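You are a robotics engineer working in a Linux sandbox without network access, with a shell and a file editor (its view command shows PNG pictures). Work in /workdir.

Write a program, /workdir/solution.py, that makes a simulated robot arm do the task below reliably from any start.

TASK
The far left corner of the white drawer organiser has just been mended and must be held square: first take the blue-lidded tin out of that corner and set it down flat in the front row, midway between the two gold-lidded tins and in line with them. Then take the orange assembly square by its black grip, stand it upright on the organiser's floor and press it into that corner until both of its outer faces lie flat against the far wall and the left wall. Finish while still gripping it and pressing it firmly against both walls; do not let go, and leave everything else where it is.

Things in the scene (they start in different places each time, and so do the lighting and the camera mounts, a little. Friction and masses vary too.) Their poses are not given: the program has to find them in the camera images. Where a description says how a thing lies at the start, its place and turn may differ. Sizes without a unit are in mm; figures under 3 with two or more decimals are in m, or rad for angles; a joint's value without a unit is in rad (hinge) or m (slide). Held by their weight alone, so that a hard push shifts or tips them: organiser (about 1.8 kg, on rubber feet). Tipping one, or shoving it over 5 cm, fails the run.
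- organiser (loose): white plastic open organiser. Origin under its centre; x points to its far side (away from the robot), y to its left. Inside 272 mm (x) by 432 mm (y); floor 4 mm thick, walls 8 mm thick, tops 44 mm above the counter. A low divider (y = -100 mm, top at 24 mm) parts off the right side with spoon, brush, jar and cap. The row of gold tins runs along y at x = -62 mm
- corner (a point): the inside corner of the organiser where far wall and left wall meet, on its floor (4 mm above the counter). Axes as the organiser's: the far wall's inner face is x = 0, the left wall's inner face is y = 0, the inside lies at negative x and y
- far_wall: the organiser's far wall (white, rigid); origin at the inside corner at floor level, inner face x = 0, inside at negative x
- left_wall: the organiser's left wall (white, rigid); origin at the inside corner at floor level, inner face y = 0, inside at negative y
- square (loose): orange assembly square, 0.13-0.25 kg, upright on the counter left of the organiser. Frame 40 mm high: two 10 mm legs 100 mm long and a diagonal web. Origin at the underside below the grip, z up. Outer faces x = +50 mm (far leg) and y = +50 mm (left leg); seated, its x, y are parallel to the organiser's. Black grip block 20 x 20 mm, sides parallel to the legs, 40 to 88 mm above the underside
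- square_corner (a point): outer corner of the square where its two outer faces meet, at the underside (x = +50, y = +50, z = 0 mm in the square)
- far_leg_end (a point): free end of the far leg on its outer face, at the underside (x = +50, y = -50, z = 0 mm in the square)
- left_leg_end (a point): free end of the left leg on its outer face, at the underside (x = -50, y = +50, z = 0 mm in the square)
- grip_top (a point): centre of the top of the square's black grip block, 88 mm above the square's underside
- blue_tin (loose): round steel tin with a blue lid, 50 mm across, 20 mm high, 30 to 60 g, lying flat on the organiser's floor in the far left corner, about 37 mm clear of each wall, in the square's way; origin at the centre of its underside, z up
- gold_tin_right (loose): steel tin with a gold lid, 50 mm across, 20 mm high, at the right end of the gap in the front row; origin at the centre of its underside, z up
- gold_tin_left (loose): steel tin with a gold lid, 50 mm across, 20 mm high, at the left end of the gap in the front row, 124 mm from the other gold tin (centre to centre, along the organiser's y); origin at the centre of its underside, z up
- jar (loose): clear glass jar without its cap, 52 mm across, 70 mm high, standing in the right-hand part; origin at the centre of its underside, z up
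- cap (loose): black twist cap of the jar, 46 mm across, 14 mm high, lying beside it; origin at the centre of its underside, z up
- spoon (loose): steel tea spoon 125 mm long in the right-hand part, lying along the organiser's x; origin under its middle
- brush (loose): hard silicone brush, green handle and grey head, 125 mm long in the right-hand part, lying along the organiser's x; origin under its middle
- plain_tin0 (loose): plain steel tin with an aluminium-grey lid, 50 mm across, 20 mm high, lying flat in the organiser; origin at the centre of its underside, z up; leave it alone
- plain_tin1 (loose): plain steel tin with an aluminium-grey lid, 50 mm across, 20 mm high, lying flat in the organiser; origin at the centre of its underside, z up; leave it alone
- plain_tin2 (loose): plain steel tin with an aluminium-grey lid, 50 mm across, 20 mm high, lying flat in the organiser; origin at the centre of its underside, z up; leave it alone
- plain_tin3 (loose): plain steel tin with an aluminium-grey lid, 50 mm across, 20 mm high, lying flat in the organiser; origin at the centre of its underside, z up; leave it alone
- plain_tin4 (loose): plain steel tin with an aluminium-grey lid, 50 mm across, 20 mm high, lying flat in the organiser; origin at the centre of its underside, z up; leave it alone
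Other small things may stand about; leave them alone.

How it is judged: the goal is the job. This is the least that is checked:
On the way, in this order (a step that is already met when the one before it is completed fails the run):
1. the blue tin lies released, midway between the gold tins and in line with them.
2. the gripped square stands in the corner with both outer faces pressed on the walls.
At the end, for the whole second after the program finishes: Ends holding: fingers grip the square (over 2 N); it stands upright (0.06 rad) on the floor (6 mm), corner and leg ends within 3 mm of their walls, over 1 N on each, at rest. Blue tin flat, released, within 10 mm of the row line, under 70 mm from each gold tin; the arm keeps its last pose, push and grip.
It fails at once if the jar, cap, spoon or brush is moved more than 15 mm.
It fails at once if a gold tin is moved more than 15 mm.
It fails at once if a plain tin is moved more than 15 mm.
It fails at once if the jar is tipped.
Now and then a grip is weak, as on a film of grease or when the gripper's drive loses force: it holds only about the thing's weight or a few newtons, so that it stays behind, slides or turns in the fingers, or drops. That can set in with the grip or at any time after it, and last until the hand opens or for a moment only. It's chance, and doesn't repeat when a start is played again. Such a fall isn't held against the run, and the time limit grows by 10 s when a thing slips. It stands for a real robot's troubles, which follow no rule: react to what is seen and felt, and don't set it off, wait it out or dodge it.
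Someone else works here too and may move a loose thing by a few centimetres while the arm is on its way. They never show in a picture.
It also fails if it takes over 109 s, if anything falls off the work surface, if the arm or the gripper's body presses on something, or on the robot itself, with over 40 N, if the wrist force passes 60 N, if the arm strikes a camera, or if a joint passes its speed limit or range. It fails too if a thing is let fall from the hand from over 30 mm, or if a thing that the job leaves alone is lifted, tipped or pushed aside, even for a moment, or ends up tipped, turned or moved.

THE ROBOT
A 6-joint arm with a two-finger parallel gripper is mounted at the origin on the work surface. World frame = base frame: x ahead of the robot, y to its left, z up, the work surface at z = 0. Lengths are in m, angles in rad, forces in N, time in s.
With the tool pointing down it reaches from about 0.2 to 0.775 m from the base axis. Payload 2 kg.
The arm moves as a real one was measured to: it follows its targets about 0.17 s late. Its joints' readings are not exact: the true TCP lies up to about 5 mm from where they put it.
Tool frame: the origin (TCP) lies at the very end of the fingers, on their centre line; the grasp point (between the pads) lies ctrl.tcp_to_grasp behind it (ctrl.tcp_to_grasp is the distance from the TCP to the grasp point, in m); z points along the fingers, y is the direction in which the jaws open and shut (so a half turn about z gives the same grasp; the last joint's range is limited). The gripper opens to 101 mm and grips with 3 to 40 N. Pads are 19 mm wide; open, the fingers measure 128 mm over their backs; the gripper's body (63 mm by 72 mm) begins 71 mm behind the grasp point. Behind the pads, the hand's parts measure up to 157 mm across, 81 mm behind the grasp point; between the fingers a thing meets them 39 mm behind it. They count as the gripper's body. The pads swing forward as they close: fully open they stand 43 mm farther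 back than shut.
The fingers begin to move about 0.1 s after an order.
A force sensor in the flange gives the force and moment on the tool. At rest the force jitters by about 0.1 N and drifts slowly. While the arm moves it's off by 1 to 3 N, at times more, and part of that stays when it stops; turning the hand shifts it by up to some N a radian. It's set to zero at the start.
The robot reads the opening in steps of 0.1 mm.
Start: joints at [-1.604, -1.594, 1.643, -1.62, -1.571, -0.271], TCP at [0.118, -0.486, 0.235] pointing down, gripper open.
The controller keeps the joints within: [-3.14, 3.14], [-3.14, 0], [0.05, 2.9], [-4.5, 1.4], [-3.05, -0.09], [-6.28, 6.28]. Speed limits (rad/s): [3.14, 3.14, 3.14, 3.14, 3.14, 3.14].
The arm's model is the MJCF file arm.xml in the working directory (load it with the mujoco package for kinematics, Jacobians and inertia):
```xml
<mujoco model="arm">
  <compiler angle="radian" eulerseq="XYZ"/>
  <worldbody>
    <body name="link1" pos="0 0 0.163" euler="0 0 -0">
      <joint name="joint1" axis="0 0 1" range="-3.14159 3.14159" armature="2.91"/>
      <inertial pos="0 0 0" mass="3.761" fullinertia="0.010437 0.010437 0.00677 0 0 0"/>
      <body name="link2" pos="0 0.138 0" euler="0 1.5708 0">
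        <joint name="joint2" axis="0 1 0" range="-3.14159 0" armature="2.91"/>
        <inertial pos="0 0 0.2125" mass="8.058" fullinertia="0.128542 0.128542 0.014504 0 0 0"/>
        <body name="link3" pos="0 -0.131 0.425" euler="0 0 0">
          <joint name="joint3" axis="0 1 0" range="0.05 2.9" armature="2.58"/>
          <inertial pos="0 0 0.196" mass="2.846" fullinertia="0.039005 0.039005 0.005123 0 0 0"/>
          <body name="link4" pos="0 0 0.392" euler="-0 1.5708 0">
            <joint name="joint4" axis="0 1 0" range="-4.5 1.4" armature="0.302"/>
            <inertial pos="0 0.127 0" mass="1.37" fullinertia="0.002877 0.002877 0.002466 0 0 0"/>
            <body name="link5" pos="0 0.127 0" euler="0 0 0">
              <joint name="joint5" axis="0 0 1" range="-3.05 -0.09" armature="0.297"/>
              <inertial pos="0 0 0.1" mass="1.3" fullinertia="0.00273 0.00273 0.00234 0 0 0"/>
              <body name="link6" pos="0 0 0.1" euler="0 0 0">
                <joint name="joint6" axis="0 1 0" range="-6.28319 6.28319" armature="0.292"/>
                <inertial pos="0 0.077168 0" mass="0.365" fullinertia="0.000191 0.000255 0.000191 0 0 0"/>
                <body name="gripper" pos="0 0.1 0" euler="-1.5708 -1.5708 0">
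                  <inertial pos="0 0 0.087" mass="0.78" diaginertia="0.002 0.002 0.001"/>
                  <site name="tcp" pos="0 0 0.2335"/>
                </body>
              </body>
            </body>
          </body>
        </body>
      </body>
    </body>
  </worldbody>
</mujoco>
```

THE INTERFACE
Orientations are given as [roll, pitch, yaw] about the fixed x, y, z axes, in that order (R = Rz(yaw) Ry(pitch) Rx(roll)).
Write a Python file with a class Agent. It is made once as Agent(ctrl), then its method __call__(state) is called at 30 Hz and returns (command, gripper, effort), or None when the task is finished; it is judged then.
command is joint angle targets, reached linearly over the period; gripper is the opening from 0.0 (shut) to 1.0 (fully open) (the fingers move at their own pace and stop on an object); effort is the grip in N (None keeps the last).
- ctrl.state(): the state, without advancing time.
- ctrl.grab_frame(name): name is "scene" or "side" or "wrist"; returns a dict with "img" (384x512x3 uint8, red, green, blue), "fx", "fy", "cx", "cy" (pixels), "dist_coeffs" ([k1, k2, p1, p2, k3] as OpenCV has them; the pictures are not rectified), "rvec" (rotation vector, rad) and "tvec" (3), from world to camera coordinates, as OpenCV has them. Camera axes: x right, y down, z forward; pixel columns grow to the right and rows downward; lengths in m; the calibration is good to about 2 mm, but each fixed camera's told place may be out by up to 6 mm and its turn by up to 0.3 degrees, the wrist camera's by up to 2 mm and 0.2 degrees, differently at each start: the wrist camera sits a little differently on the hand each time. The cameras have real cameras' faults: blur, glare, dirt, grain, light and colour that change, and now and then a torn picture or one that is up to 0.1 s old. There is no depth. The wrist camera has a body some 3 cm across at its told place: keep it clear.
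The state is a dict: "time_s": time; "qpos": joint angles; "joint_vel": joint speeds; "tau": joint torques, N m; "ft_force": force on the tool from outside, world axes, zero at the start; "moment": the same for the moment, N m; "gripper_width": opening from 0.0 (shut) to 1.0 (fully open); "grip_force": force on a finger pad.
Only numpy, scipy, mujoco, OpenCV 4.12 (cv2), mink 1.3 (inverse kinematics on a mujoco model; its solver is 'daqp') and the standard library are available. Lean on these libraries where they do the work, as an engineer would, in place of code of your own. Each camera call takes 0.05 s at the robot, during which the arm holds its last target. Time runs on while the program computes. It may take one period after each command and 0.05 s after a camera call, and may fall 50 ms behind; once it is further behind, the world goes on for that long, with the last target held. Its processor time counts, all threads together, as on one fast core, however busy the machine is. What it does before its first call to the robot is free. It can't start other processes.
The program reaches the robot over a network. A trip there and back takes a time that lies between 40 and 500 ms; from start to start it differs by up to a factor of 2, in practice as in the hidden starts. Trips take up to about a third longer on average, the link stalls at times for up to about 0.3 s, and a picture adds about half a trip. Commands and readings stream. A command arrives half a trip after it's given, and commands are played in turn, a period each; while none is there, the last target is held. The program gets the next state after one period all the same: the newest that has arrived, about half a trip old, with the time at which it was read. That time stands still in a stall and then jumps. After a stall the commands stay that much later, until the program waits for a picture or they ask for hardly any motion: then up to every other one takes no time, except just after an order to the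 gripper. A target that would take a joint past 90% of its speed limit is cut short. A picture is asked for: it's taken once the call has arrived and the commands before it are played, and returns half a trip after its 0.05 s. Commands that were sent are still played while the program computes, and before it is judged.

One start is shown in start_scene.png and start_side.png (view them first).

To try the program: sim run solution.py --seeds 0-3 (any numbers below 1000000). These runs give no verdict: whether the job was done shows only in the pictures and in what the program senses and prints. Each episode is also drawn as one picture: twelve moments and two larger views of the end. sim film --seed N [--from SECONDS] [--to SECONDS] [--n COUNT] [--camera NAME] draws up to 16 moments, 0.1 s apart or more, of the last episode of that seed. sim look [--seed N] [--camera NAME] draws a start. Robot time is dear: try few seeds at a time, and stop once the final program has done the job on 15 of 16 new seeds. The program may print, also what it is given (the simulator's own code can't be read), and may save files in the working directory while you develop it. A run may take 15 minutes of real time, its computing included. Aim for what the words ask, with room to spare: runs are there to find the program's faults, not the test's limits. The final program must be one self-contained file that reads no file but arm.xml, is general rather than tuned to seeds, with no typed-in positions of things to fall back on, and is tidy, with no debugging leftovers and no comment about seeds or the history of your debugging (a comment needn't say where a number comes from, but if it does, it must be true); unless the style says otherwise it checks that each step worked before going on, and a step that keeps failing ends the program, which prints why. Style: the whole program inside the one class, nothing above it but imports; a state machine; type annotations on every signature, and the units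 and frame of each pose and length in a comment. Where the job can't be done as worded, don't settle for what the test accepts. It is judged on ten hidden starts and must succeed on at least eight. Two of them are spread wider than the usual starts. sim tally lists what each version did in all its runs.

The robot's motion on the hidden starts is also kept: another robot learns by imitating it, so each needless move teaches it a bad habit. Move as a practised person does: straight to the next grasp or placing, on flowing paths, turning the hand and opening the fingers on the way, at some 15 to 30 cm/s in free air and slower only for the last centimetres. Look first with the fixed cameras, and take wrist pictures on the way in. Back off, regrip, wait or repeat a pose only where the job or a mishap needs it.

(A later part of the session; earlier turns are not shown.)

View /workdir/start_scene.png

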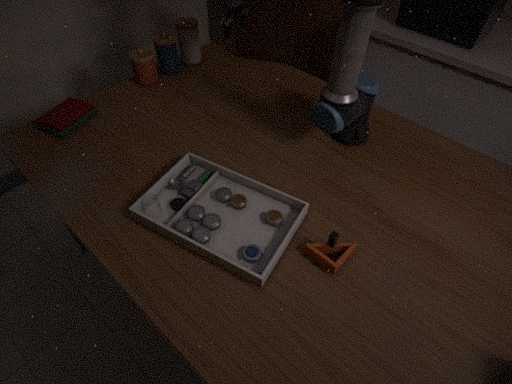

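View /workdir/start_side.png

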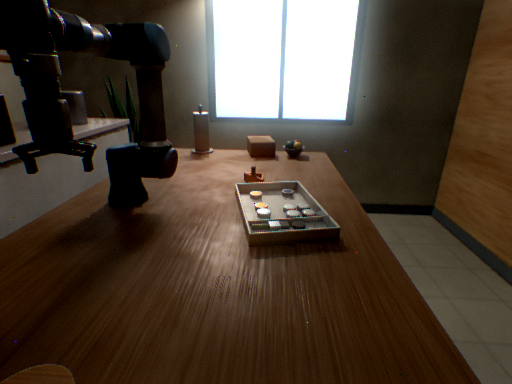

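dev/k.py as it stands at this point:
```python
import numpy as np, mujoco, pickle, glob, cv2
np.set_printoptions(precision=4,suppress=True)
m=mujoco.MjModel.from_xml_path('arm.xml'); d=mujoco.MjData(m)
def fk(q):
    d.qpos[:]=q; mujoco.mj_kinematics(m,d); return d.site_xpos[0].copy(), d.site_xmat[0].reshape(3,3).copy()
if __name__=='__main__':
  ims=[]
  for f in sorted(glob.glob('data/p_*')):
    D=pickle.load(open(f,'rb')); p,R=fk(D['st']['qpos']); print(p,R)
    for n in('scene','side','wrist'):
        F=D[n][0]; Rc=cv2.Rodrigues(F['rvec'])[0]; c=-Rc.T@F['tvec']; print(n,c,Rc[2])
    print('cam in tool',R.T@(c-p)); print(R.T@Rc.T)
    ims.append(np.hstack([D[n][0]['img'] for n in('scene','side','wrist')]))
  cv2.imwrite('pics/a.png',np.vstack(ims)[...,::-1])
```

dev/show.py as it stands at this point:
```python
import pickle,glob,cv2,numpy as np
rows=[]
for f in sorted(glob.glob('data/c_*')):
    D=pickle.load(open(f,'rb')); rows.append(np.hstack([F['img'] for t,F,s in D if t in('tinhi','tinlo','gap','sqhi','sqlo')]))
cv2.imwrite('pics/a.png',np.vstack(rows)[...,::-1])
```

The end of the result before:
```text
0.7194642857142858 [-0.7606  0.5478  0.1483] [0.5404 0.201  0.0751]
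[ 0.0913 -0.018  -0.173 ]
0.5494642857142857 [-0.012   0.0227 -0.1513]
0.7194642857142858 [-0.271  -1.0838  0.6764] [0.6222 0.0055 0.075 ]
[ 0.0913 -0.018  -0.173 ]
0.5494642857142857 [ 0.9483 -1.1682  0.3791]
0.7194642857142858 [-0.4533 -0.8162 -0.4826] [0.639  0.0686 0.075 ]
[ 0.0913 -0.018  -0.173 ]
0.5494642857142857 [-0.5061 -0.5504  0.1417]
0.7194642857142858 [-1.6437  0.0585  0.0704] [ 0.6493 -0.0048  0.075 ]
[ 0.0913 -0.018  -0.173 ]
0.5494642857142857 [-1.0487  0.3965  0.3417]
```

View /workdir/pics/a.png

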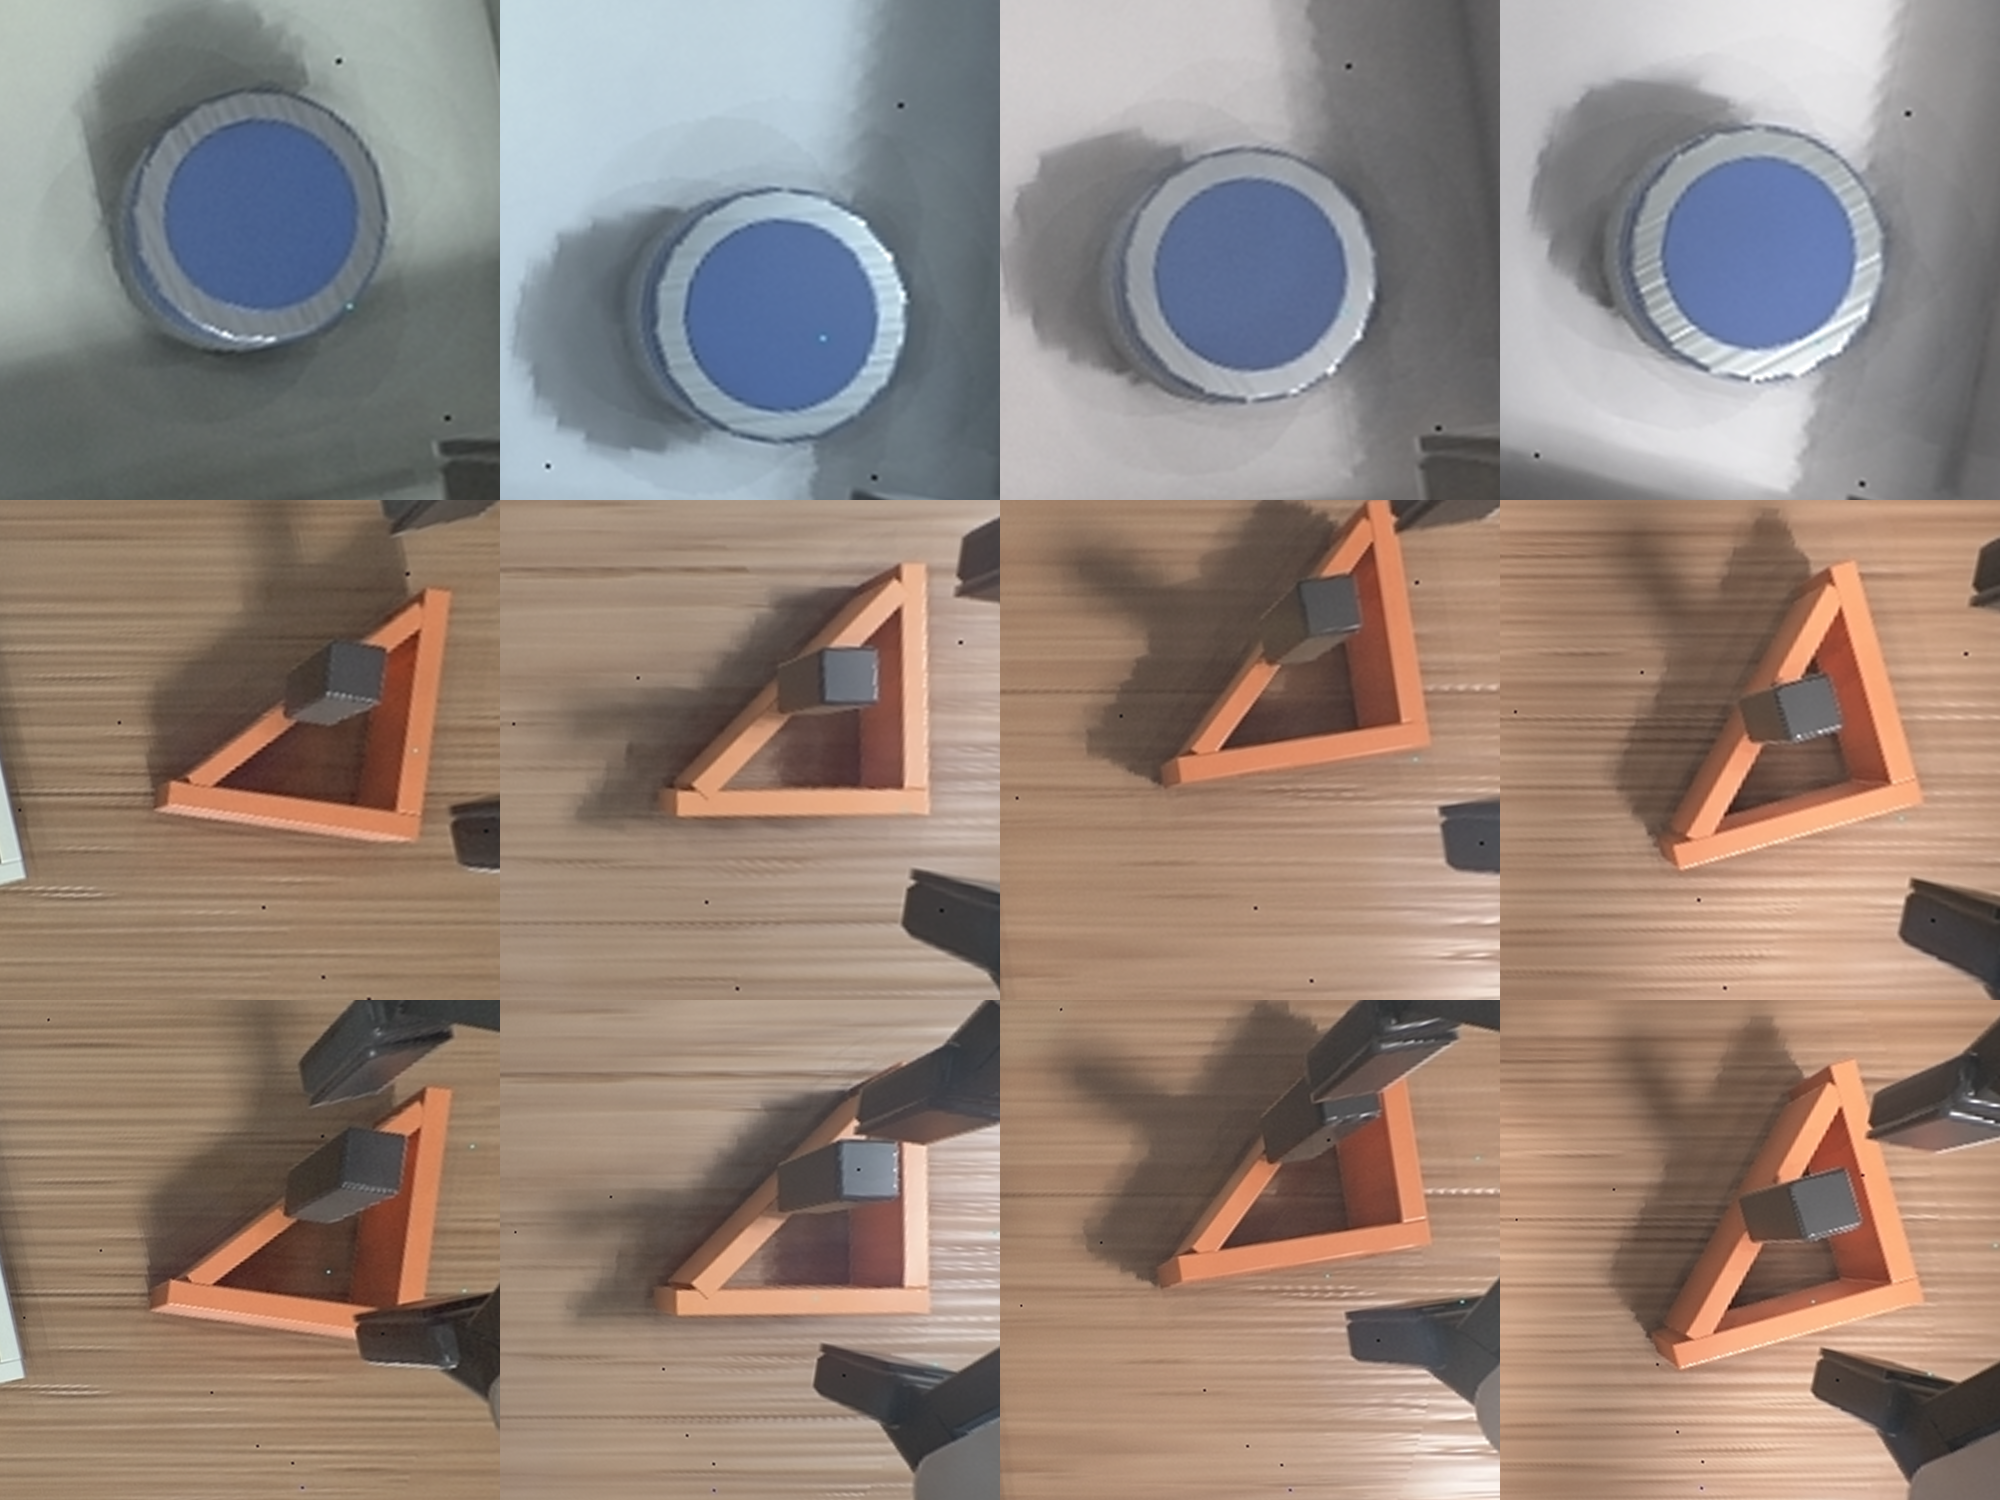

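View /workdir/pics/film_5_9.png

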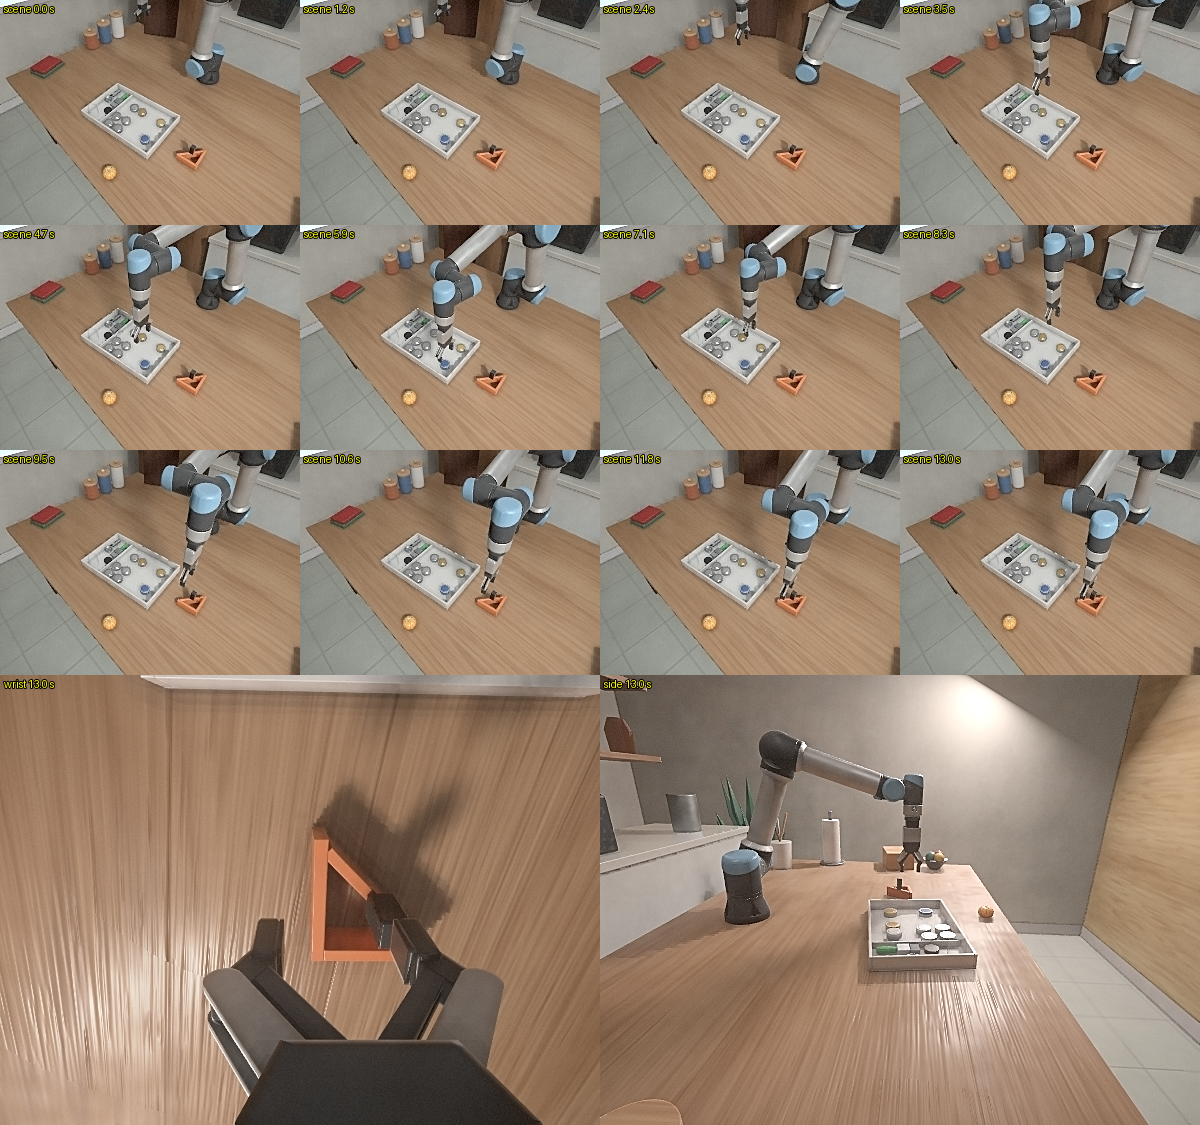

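```bash
cd /workdir; cat > dev/vision.txt <<'E'
    # ------------------------------------------------------------------ geometry

    @staticmethod
    def _matrix(pose: np.ndarray) -> np.ndarray:
        """4x4 transform of a pose (or of each row of poses)."""
        pose = np.asarray(pose, float)
        out = np.zeros(pose.shape[:-1] + (4, 4))
        out[..., :3, :3] = Rotation.from_euler("xyz", pose[..., 3:]).as_matrix()
        out[..., :3, 3] = pose[..., :3]
        out[..., 3, 3] = 1.0
        return out

    @staticmethod
    def _pose(matrix: np.ndarray) -> np.ndarray:
        """Pose of a 4x4 transform."""
        return np.r_[matrix[:3, 3], Rotation.from_matrix(matrix[:3, :3]).as_euler("xyz")]

    def _shift(self, pose: np.ndarray, x: float = 0.0, y: float = 0.0, z: float = 0.0) -> np.ndarray:
        """The pose moved by x, y, z (m) along its own axes."""
        return np.r_[(self._matrix(pose) @ [x, y, z, 1.0])[:3], pose[3:]]

    def _relative(self, frame: np.ndarray, pose: np.ndarray) -> np.ndarray:
        """A world pose expressed in the axes of another world pose."""
        return self._pose(np.linalg.inv(self._matrix(frame)) @ self._matrix(pose))

    def _compose(self, frame: np.ndarray, pose: np.ndarray) -> np.ndarray:
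        """World pose of a pose that is given in the axes of `frame`."""
        return self._pose(self._matrix(frame) @ self._matrix(pose))

    def _setback(self, width: float) -> float:
        """How far (m) the fingertips stand behind the TCP at an opening (m); they swing on links."""
        sine = np.sin(self.LINK_SHUT) + width / (2 * self.LINK)
        return float(self.LINK * (np.cos(self.LINK_SHUT) - np.sqrt(1 - sine ** 2)))

    # ------------------------------------------------------------------ vision

    @staticmethod
    def _outline(corners: list, top: float, drop: float, spacing: float) -> np.ndarray:
        """Edge samples along a chain of corners (m, object frame) with the material on its left.

        Each row holds a point on the top edge (3), the outward normal (3) and the height of the
        upright face below that edge (1).
        """
        rows = []
        for a, b in zip(np.array(corners[:-1]), np.array(corners[1:])):
            length = np.linalg.norm(b - a)
            along = (b - a) / length
            count = max(1, round(length / spacing))
            for share in (np.arange(count) + 0.5) / count:
                rows.append([*(a + share * (b - a)), top, along[1], -along[0], 0.0, drop])
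        return np.array(rows)

    def _build_outlines(self) -> None:
        """Edge models (m): the organiser in the corner's frame, the others in their own frames."""
        near, right, out = -self.INSIDE[0] - self.WALL, -self.INSIDE[1] - self.WALL, self.WALL
        self.rim_edges = self._outline(
            [(out, right), (out, out), (near, out), (near, right), (out, right)],
            self.RIM - self.FLOOR, self.RIM, 0.008)
        turns = np.linspace(0, 2 * np.pi, 25)
        self.lid_edges = self._outline(
            list(self.LID_RADIUS * np.c_[np.cos(turns), np.sin(turns)]), self.TIN_HEIGHT, 0.0, 1.0)
        half, inner, web = self.LEG / 2, self.LEG / 2 - 0.010, 0.005 * np.sqrt(2)
        chains = (
            [(inner, -half), (half, -half), (half, half), (-half, half), (-half, inner)],  # legs
            [(-inner, inner - web), (-0.016, 0.016 - web)],  # web, either side of the grip
            [(0.016 - web, -0.016), (inner - web, -inner)],
            [(inner, web - inner), (0.016, web - 0.016)],
            [(-0.020, inner), (inner, inner), (inner, -0.020)],  # inner faces of the legs
        )
        self.square_edges = np.vstack(
            [self._outline(chain, self.FRAME_HEIGHT, self.FRAME_HEIGHT, 0.004) for chain in chains])

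    def _develop(self, frame: dict, width: float | None) -> dict:
        """Undistort a camera frame and derive one contrast map for each kind of thing.

        `width` is the jaw opening (m) for a wrist picture, whose view the hand partly blocks.
        """
        lens = np.array([[frame["fx"], 0, frame["cx"]], [0, frame["fy"], frame["cy"]], [0, 0, 1.0]])
        turn = cv2.Rodrigues(np.asarray(frame["rvec"], float))[0]
        image = cv2.medianBlur(frame["img"], 3).astype(np.float32)
        image = cv2.undistort(image, lens, np.asarray(frame["dist_coeffs"], float))
        red, green, blue = cv2.split(cv2.GaussianBlur(image, (0, 0), 1.0) / image.mean())
        gold = (red - blue) / (red + blue + 0.3)
        view = {
            "project": lens @ np.c_[turn, frame["tvec"]],
            "eye": -turn.T @ frame["tvec"],  # m, world
            "white": blue - 0.5 * red, "orange": red - green, "gold": gold, "blue": -gold,
            "clear": np.zeros(red.shape, np.float32),
        }
        view["clear"][6:-6, 6:-6] = 1.0
        if width is not None:
            self._mask_hand(view, lens, width)
        return view

    def _mask_hand(self, view: dict, lens: np.ndarray, width: float) -> None:
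        """Blank out the part of a wrist picture that the hand covers at an opening (m)."""
        jaw, tip = width / 2, -self._setback(width)
        # Convex parts as (y, z) outlines in m in the tool frame, each with its half depth along x.
        parts = [(0.012, [(jaw - 0.002, tip + 0.002), (jaw + 0.016, tip + 0.002),
                          (jaw + 0.016, tip - 0.045), (jaw - 0.002, tip - 0.045)]),
                 (0.018, [(jaw - 0.002, tip - 0.034), (jaw + 0.028, tip - 0.034), (jaw + 0.034, tip - 0.050),
                          (0.034, -0.110), (0.0, -0.110), (0.0, -0.080)]),
                 (0.021, [(0.0, -0.084), (0.030, -0.084), (0.045, -0.150), (0.0, -0.150)])]
        for depth, outline in parts:
            for side in (-1, 1):
                points = np.array([(x, side * y, z, 1.0) for y, z in outline for x in (-depth, depth)])
                pixels = points @ (lens @ self.tool_to_camera[:3]).T
                hull = cv2.convexHull((pixels[:, :2] / pixels[:, 2:]).round().astype(np.int32))
                cv2.fillConvexPoly(view["clear"], hull, 0.0)

    @staticmethod
    def _pixels(view: dict, matrices: np.ndarray, points: np.ndarray) -> np.ndarray:
        """Image positions (px) of object points (m) under one or many object-to-world transforms."""
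        project = (view["project"] @ matrices).astype(np.float32)
        image = points.astype(np.float32) @ project[..., :3].swapaxes(-1, -2) + project[..., None, :, 3]
        return image[..., :2] / np.maximum(image[..., 2:], 1e-3)

    @staticmethod
    def _sample(image: np.ndarray, pixels: np.ndarray) -> np.ndarray:
        """Image values at a two-dimensional array of positions (px); zero outside."""
        return cv2.remap(image, np.ascontiguousarray(pixels, np.float32), None, cv2.INTER_LINEAR)

    @staticmethod
    def _silhouette(view: dict, matrix: np.ndarray, edges: np.ndarray) -> np.ndarray:
        """Points (m, object frame) on the silhouette: a face turned to the camera ends at its foot."""
        eye = matrix[:3, :3].T @ (view["eye"] - matrix[:3, 3])
        facing = np.sum((eye - edges[:, :3]) * edges[:, 3:6], axis=1) > 0
        return edges[:, :3] - np.outer(facing * edges[:, 6], [0, 0, 1])

    def _search(self, view: dict, colour: str, edges: np.ndarray, turns: list[np.ndarray],
                reach: tuple[float, float], step: float) -> tuple[np.ndarray, float]:
        """Best world pose and its score on a grid round each pose of `turns`.

        The grid spans +-`reach` (m) along the pose's own x and y, `step` (m) apart. The score is
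        the mean contrast across the model's edges.
        """
        axes = [step * np.arange(-round(r / step), round(r / step) + 1) for r in reach]
        shifts = np.tile(np.eye(4), (len(axes[0]) * len(axes[1]), 1, 1))
        shifts[:, :2, 3] = np.stack(np.meshgrid(*axes), -1).reshape(-1, 2)
        across = 0.8 * step * edges[:, 3:6]
        best_pose, best_score = turns[0], -np.inf
        for pose in turns:
            matrix = self._matrix(pose)
            points, matrices = self._silhouette(view, matrix, edges), matrix @ shifts
            inner, outer = (self._pixels(view, matrices, points + side * across) for side in (-1, 1))
            contrast = self._sample(view[colour], inner) - self._sample(view[colour], outer)
            seen = self._sample(view["clear"], inner) * self._sample(view["clear"], outer)
            scores = np.mean(seen * np.tanh(contrast / self.CONTRAST[colour]), axis=1)
            if scores.max() > best_score:
                best_pose, best_score = self._pose(matrices[scores.argmax()]), float(scores.max())
        return best_pose, best_score

    def _fit(self, view: dict, colour: str, edges: np.ndarray, pose: np.ndarray,
             slack: tuple[float, ...]) -> tuple[np.ndarray, float]:
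        """Pull a world pose onto the picture's edges; also give the share of edges that agree.

        `slack` is the expected error (m, rad) of each pose component in the object's own axes;
        components with zero slack stay as they are.
        """
        start, free = self._matrix(pose), np.flatnonzero(slack)
        spread = np.diag(slack)[:, free]
        change, share = np.zeros(len(free)), 0.0
        for radius in (6.0, 4.0, 2.5):  # px
            matrix = start @ self._matrix(spread @ change)
            points = self._silhouette(view, matrix, edges)
            pixels = self._pixels(view, matrix, points)
            tangent = self._pixels(view, matrix, points + 0.002 * np.cross([0, 0, 1], edges[:, 3:6])) - pixels
            normal = np.c_[-tangent[:, 1], tangent[:, 0]] / np.linalg.norm(tangent, axis=1, keepdims=True)
            offsets = np.arange(-radius, radius + 0.01, 0.25)
            probes = pixels[:, None] + offsets[:, None] * normal[:, None]
            contrast = (self._sample(view[colour], probes - normal[:, None])
                        - self._sample(view[colour], probes + normal[:, None]))
            seen = self._sample(view["clear"], probes).min(axis=1) > 0.99
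            used = seen & (contrast.max(axis=1) > 0.15 * self.CONTRAST[colour])
            if used.sum() < max(10, 0.15 * len(edges)):
                return pose, 0.0
            peak = np.maximum(contrast[used] - 0.8 * contrast[used].max(axis=1, keepdims=True), 0)
            found = pixels[used] + (peak @ offsets / peak.sum(axis=1))[:, None] * normal[used]
            model = np.c_[points[used], np.ones(used.sum())].T

            def misfit(guess: np.ndarray) -> np.ndarray:
                image = view["project"] @ start @ self._matrix(spread @ guess) @ model
                return np.r_[np.sum(((image[:2] / image[2]).T - found) * normal[used], axis=1), guess]

            result = least_squares(misfit, change, loss="cauchy", f_scale=0.7, xtol=1e-3, max_nfev=15)
            change = result.x
            share = np.sum(np.abs(result.fun[:used.sum()]) < 1.2) / seen.sum()
        return self._pose(start @ self._matrix(spread @ change)), float(share)

    @staticmethod
    def _turned(pose: np.ndarray, span: float, step: float) -> list[np.ndarray]:
        """Copies of a world pose turned about the vertical by up to +-`span`, `step` apart (rad)."""
        count = round(span / step)
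        return [pose + [0, 0, 0, 0, 0, step * k] for k in range(-count, count + 1)]

    def _survey_corner(self, view: dict) -> np.ndarray | None:
        """World pose of the organiser's corner, sought all over the space ahead of the robot."""
        edges = self.rim_edges[::4].copy()
        edges[:, :2] += np.array(self.INSIDE) / 2
        middle = np.array([np.mean(self.REACH), 0, self.FLOOR, 0, 0, 0])
        pose, _ = self._search(view, "white", edges, self._turned(middle, 0.8, 0.1), (0.28, 0.36), 0.016)
        pose, _ = self._search(view, "white", edges, self._turned(pose, 0.1, 0.025), (0.02, 0.02), 0.005)
        corner = self._shift(pose, self.INSIDE[0] / 2, self.INSIDE[1] / 2)
        corner, share = self._fit(view, "white", self.rim_edges, corner, (0.01, 0.01, 0, 0, 0, 0.05))
        return corner if share > 0.45 else None

    def _survey_square(self, view: dict) -> np.ndarray | None:
        """World pose of the square, sought among the most orange spots within reach."""
        x, y = np.mgrid[0.1:0.8:0.005, -0.3:0.8:0.005]  # m, world
        points = np.stack([x, y, np.full_like(x, self.FRAME_HEIGHT / 2)], -1)
        orange = self._sample(view["orange"], self._pixels(view, np.eye(4), points))
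        spots = cv2.GaussianBlur(orange, (0, 0), 4) - cv2.GaussianBlur(orange, (0, 0), 10)
        spots[(np.hypot(x, y) < self.REACH[0]) | (np.hypot(x, y) > self.REACH[1])] = -np.inf
        found = []
        for _ in range(4):
            spot = points.reshape(-1, 3)[spots.argmax()]
            spots[np.hypot(x - spot[0], y - spot[1]) < 0.07] = -np.inf
            turns = self._turned(np.r_[spot[:2], 0, 0, 0, 0], np.pi, 0.2)
            pose, _ = self._search(view, "orange", self.square_edges[::2], turns, (0.04, 0.04), 0.008)
            found.append(self._search(view, "orange", self.square_edges, self._turned(pose, 0.2, 0.05),
                                      (0.01, 0.01), 0.005))
        pose, score = max(found, key=lambda item: item[1])
        return pose if score > 0.1 else None

    def _see_corner(self, view: dict) -> np.ndarray | None:
        """World pose of the organiser's corner in a wrist picture, near where it was last seen."""
        pose, _ = self._search(view, "white", self.rim_edges[::2], self._turned(self.corner, 0.15, 0.025),
                               (0.045, 0.045), 0.004)
        pose, share = self._fit(view, "white", self.rim_edges, pose, (0.01, 0.01, 0.004, 0, 0, 0.05))
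        return pose if share > 0.55 else None

    def _see_tin(self, view: dict, colour: str, near: np.ndarray,
                 reach: tuple[float, float]) -> np.ndarray | None:
        """World pose of a tin with that lid lying flat within `reach` (m) of the world pose `near`."""
        pose, score = self._search(view, colour, self.lid_edges, [near], reach, 0.003)
        pose, share = self._fit(view, colour, self.lid_edges, pose, (0.005, 0.005, 0, 0, 0, 0))
        return pose if score > 0.25 and share > 0.7 else None

    def _see_square(self, view: dict, near: np.ndarray) -> np.ndarray | None:
        """World pose of the standing square in a wrist picture, round the world pose `near`."""
        pose, _ = self._search(view, "orange", self.square_edges[::2], self._turned(near, np.pi, 0.15),
                               (0.06, 0.06), 0.006)
        pose, _ = self._search(view, "orange", self.square_edges, self._turned(pose, 0.15, 0.03),
                               (0.009, 0.009), 0.003)
        pose, share = self._fit(view, "orange", self.square_edges, pose, (0.01, 0.01, 0.001, 0, 0, 0.1))
        return pose if share > 0.5 else None
E
cat > dev/head.txt <<'E'
import cv2, numpy as np
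from scipy.optimize import least_squares
from scipy.spatial.transform import Rotation
class Agent:
    INSIDE=(0.272,0.432); WALL=.008; FLOOR=.004; RIM=.044; LID_RADIUS=.0192; TIN_HEIGHT=.02; LEG=.1; FRAME_HEIGHT=.04
    LINK=.055; LINK_SHUT=.058; REACH=(.2,.775)
    CONTRAST={'white':.4,'orange':.3,'gold':.15,'blue':.15}
E
cat dev/head.txt dev/vision.txt > dev/vis.py
cat > dev/tv.py <<'E'
import sys; sys.path.insert(0,'dev')
from vis import *; from k import fk
import glob,pickle,time
A=Agent(); A._build_outlines()
of=A._fit; os_=A._search; L=[]
def f(*a):
    r=of(*a); L.append('f%.2f'%r[1]); return r
def s_(*a):
    r=os_(*a); L.append('s%.2f'%r[1]); return r
A._fit=f; A._search=s_
def rep(n,p,t0):
    print('  ',n,None if p is None else np.round(p[[0,1,2,5]]*[1e3,1e3,1e3,57.3],1),' '.join(L),'%.0fms'%((time.process_time()-t0)*1e3)); L.clear(); return p
def und(F,v):
    K=np.array([[F['fx'],0,F['cx']],[0,F['fy'],F['cy']],[0,0,1]]); im=cv2.undistort(F['img'],K,F['dist_coeffs'])
    cs,_=cv2.findContours((v['clear']>.5).astype(np.uint8),cv2.RETR_LIST,cv2.CHAIN_APPROX_NONE); cv2.drawContours(im,cs,-1,(255,255,0),1); return im
def draw(im,v,e,p):
    if p is None: return
    M=A._matrix(p)
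    for u in A._pixels(v,M,A._silhouette(v,M,e)):
        if 0<=u[0]<511 and 0<=u[1]<383: im[int(u[1]+.5),int(u[0]+.5)]=(0,255,0)
T=time.process_time
if __name__=='__main__':
  rows=[]
  for fn in sorted(glob.glob('data/c_*')):
    print(fn); row=[]
    for tag,F,s in pickle.load(open(fn,'rb')):
        if tag in('side','scene3'): continue
        p,R=fk(s['qpos']); Tt=np.eye(4); Tt[:3,:3]=R; Tt[:3,3]=p; C=np.eye(4); C[:3,:3]=cv2.Rodrigues(F['rvec'])[0]; C[:3,3]=F['tvec']; A.tool_to_camera=C@Tt
        v=A._develop(F,None if 'scene' in tag else s['gripper_width']*.101); im=und(F,v); print(' ',tag)
        if 'scene' in tag:
            t=T(); A.corner=rep('corner',A._survey_corner(v),t); t=T(); sq=rep('sq',A._survey_square(v),t); draw(im,v,A.rim_edges,A.corner); draw(im,v,A.square_edges,sq)
        elif 'sq' in tag:
            t=T(); sq[2]=A.corner[2]-.004; q=rep('sq',A._see_square(v,sq),t); draw(im,v,A.square_edges,q)
        else:
            t=T(); A.corner=rep('corner',A._see_corner(v),t); draw(im,v,A.rim_edges,A.corner)
            for c,xy,r in(('blue',(-.136,-.15),(.11,.13)),('gold',(-.198,-.062),(.04,.04)),('gold',(-.198,-.186),(.04,.04))):
                t=T(); q=A._see_tin(v,c,A._shift(A.corner,*xy),r); draw(im,v,A.lid_edges,q); rep(c,None if q is None else A._relative(A.corner,q),t)
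        if tag in('scene','tinhi','gap','sqlo'): row.append(im)
    rows.append(np.hstack(row))
  cv2.imwrite('pics/a.png',np.vstack(rows[:4])[...,::-1])
E
OMP_NUM_THREADS=1 python dev/tv.py
```

View /workdir/pics/a.png

```text
data/c_1799218421942.pkl
  scene
   corner [580.9 278.7   4.   13.1] s0.94 s0.79 f0.94 402ms
   sq [514.2 400.1   0.   -8.6] s0.74 s0.66 s0.68 s0.66 s0.13 s0.09 s0.44 s0.38 362ms
  scene2
   corner [581.  278.6   4.   13. ] s0.93 s0.79 f0.91 410ms
   sq [514.  398.6   0.   -5.7] s0.73 s0.66 s0.68 s0.66 s0.13 s0.10 s0.45 s0.40 368ms
  tinhi
   corner [580.2 281.5   4.2  12.9] s0.26 f1.00 193ms
   blue [-62.4 -66.    0.   -0. ] s0.78 f1.00 70ms
   gold [-199.5  -63.4    0.    -0. ] s0.79 f1.00 30ms
   gold [-199.4 -188.1    0.    -0. ] s0.85 f1.00 30ms
  tinlo
   corner None s0.11 f0.00 143ms
Traceback (most recent call last):
  File "/workdir/dev/tv.py", line 37, in <module>
    t=T(); q=A._see_tin(v,c,A._shift(A.corner,*xy),r); draw(im,v,A.lid_edges,q); rep(c,None if q is None else A._relative(A.corner,q),t)
                            ~~~~~~~~^^^^^^^^^^^^^^
  File "/workdir/dev/vis.py", line 27, in _shift
    return np.r_[(self._matrix(pose) @ [x, y, z, 1.0])[:3], pose[3:]]
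                  ~~~~~~~~~~~~^^^^^^
  File "/workdir/dev/vis.py", line 15, in _matrix
    out[..., :3, :3] = Rotation.from_euler("xyz", pose[..., 3:]).as_matrix()
                                                  ~~~~^^^^^^^^^
IndexError: too many indices for array: array is 0-dimensional, but 1 were indexed
```

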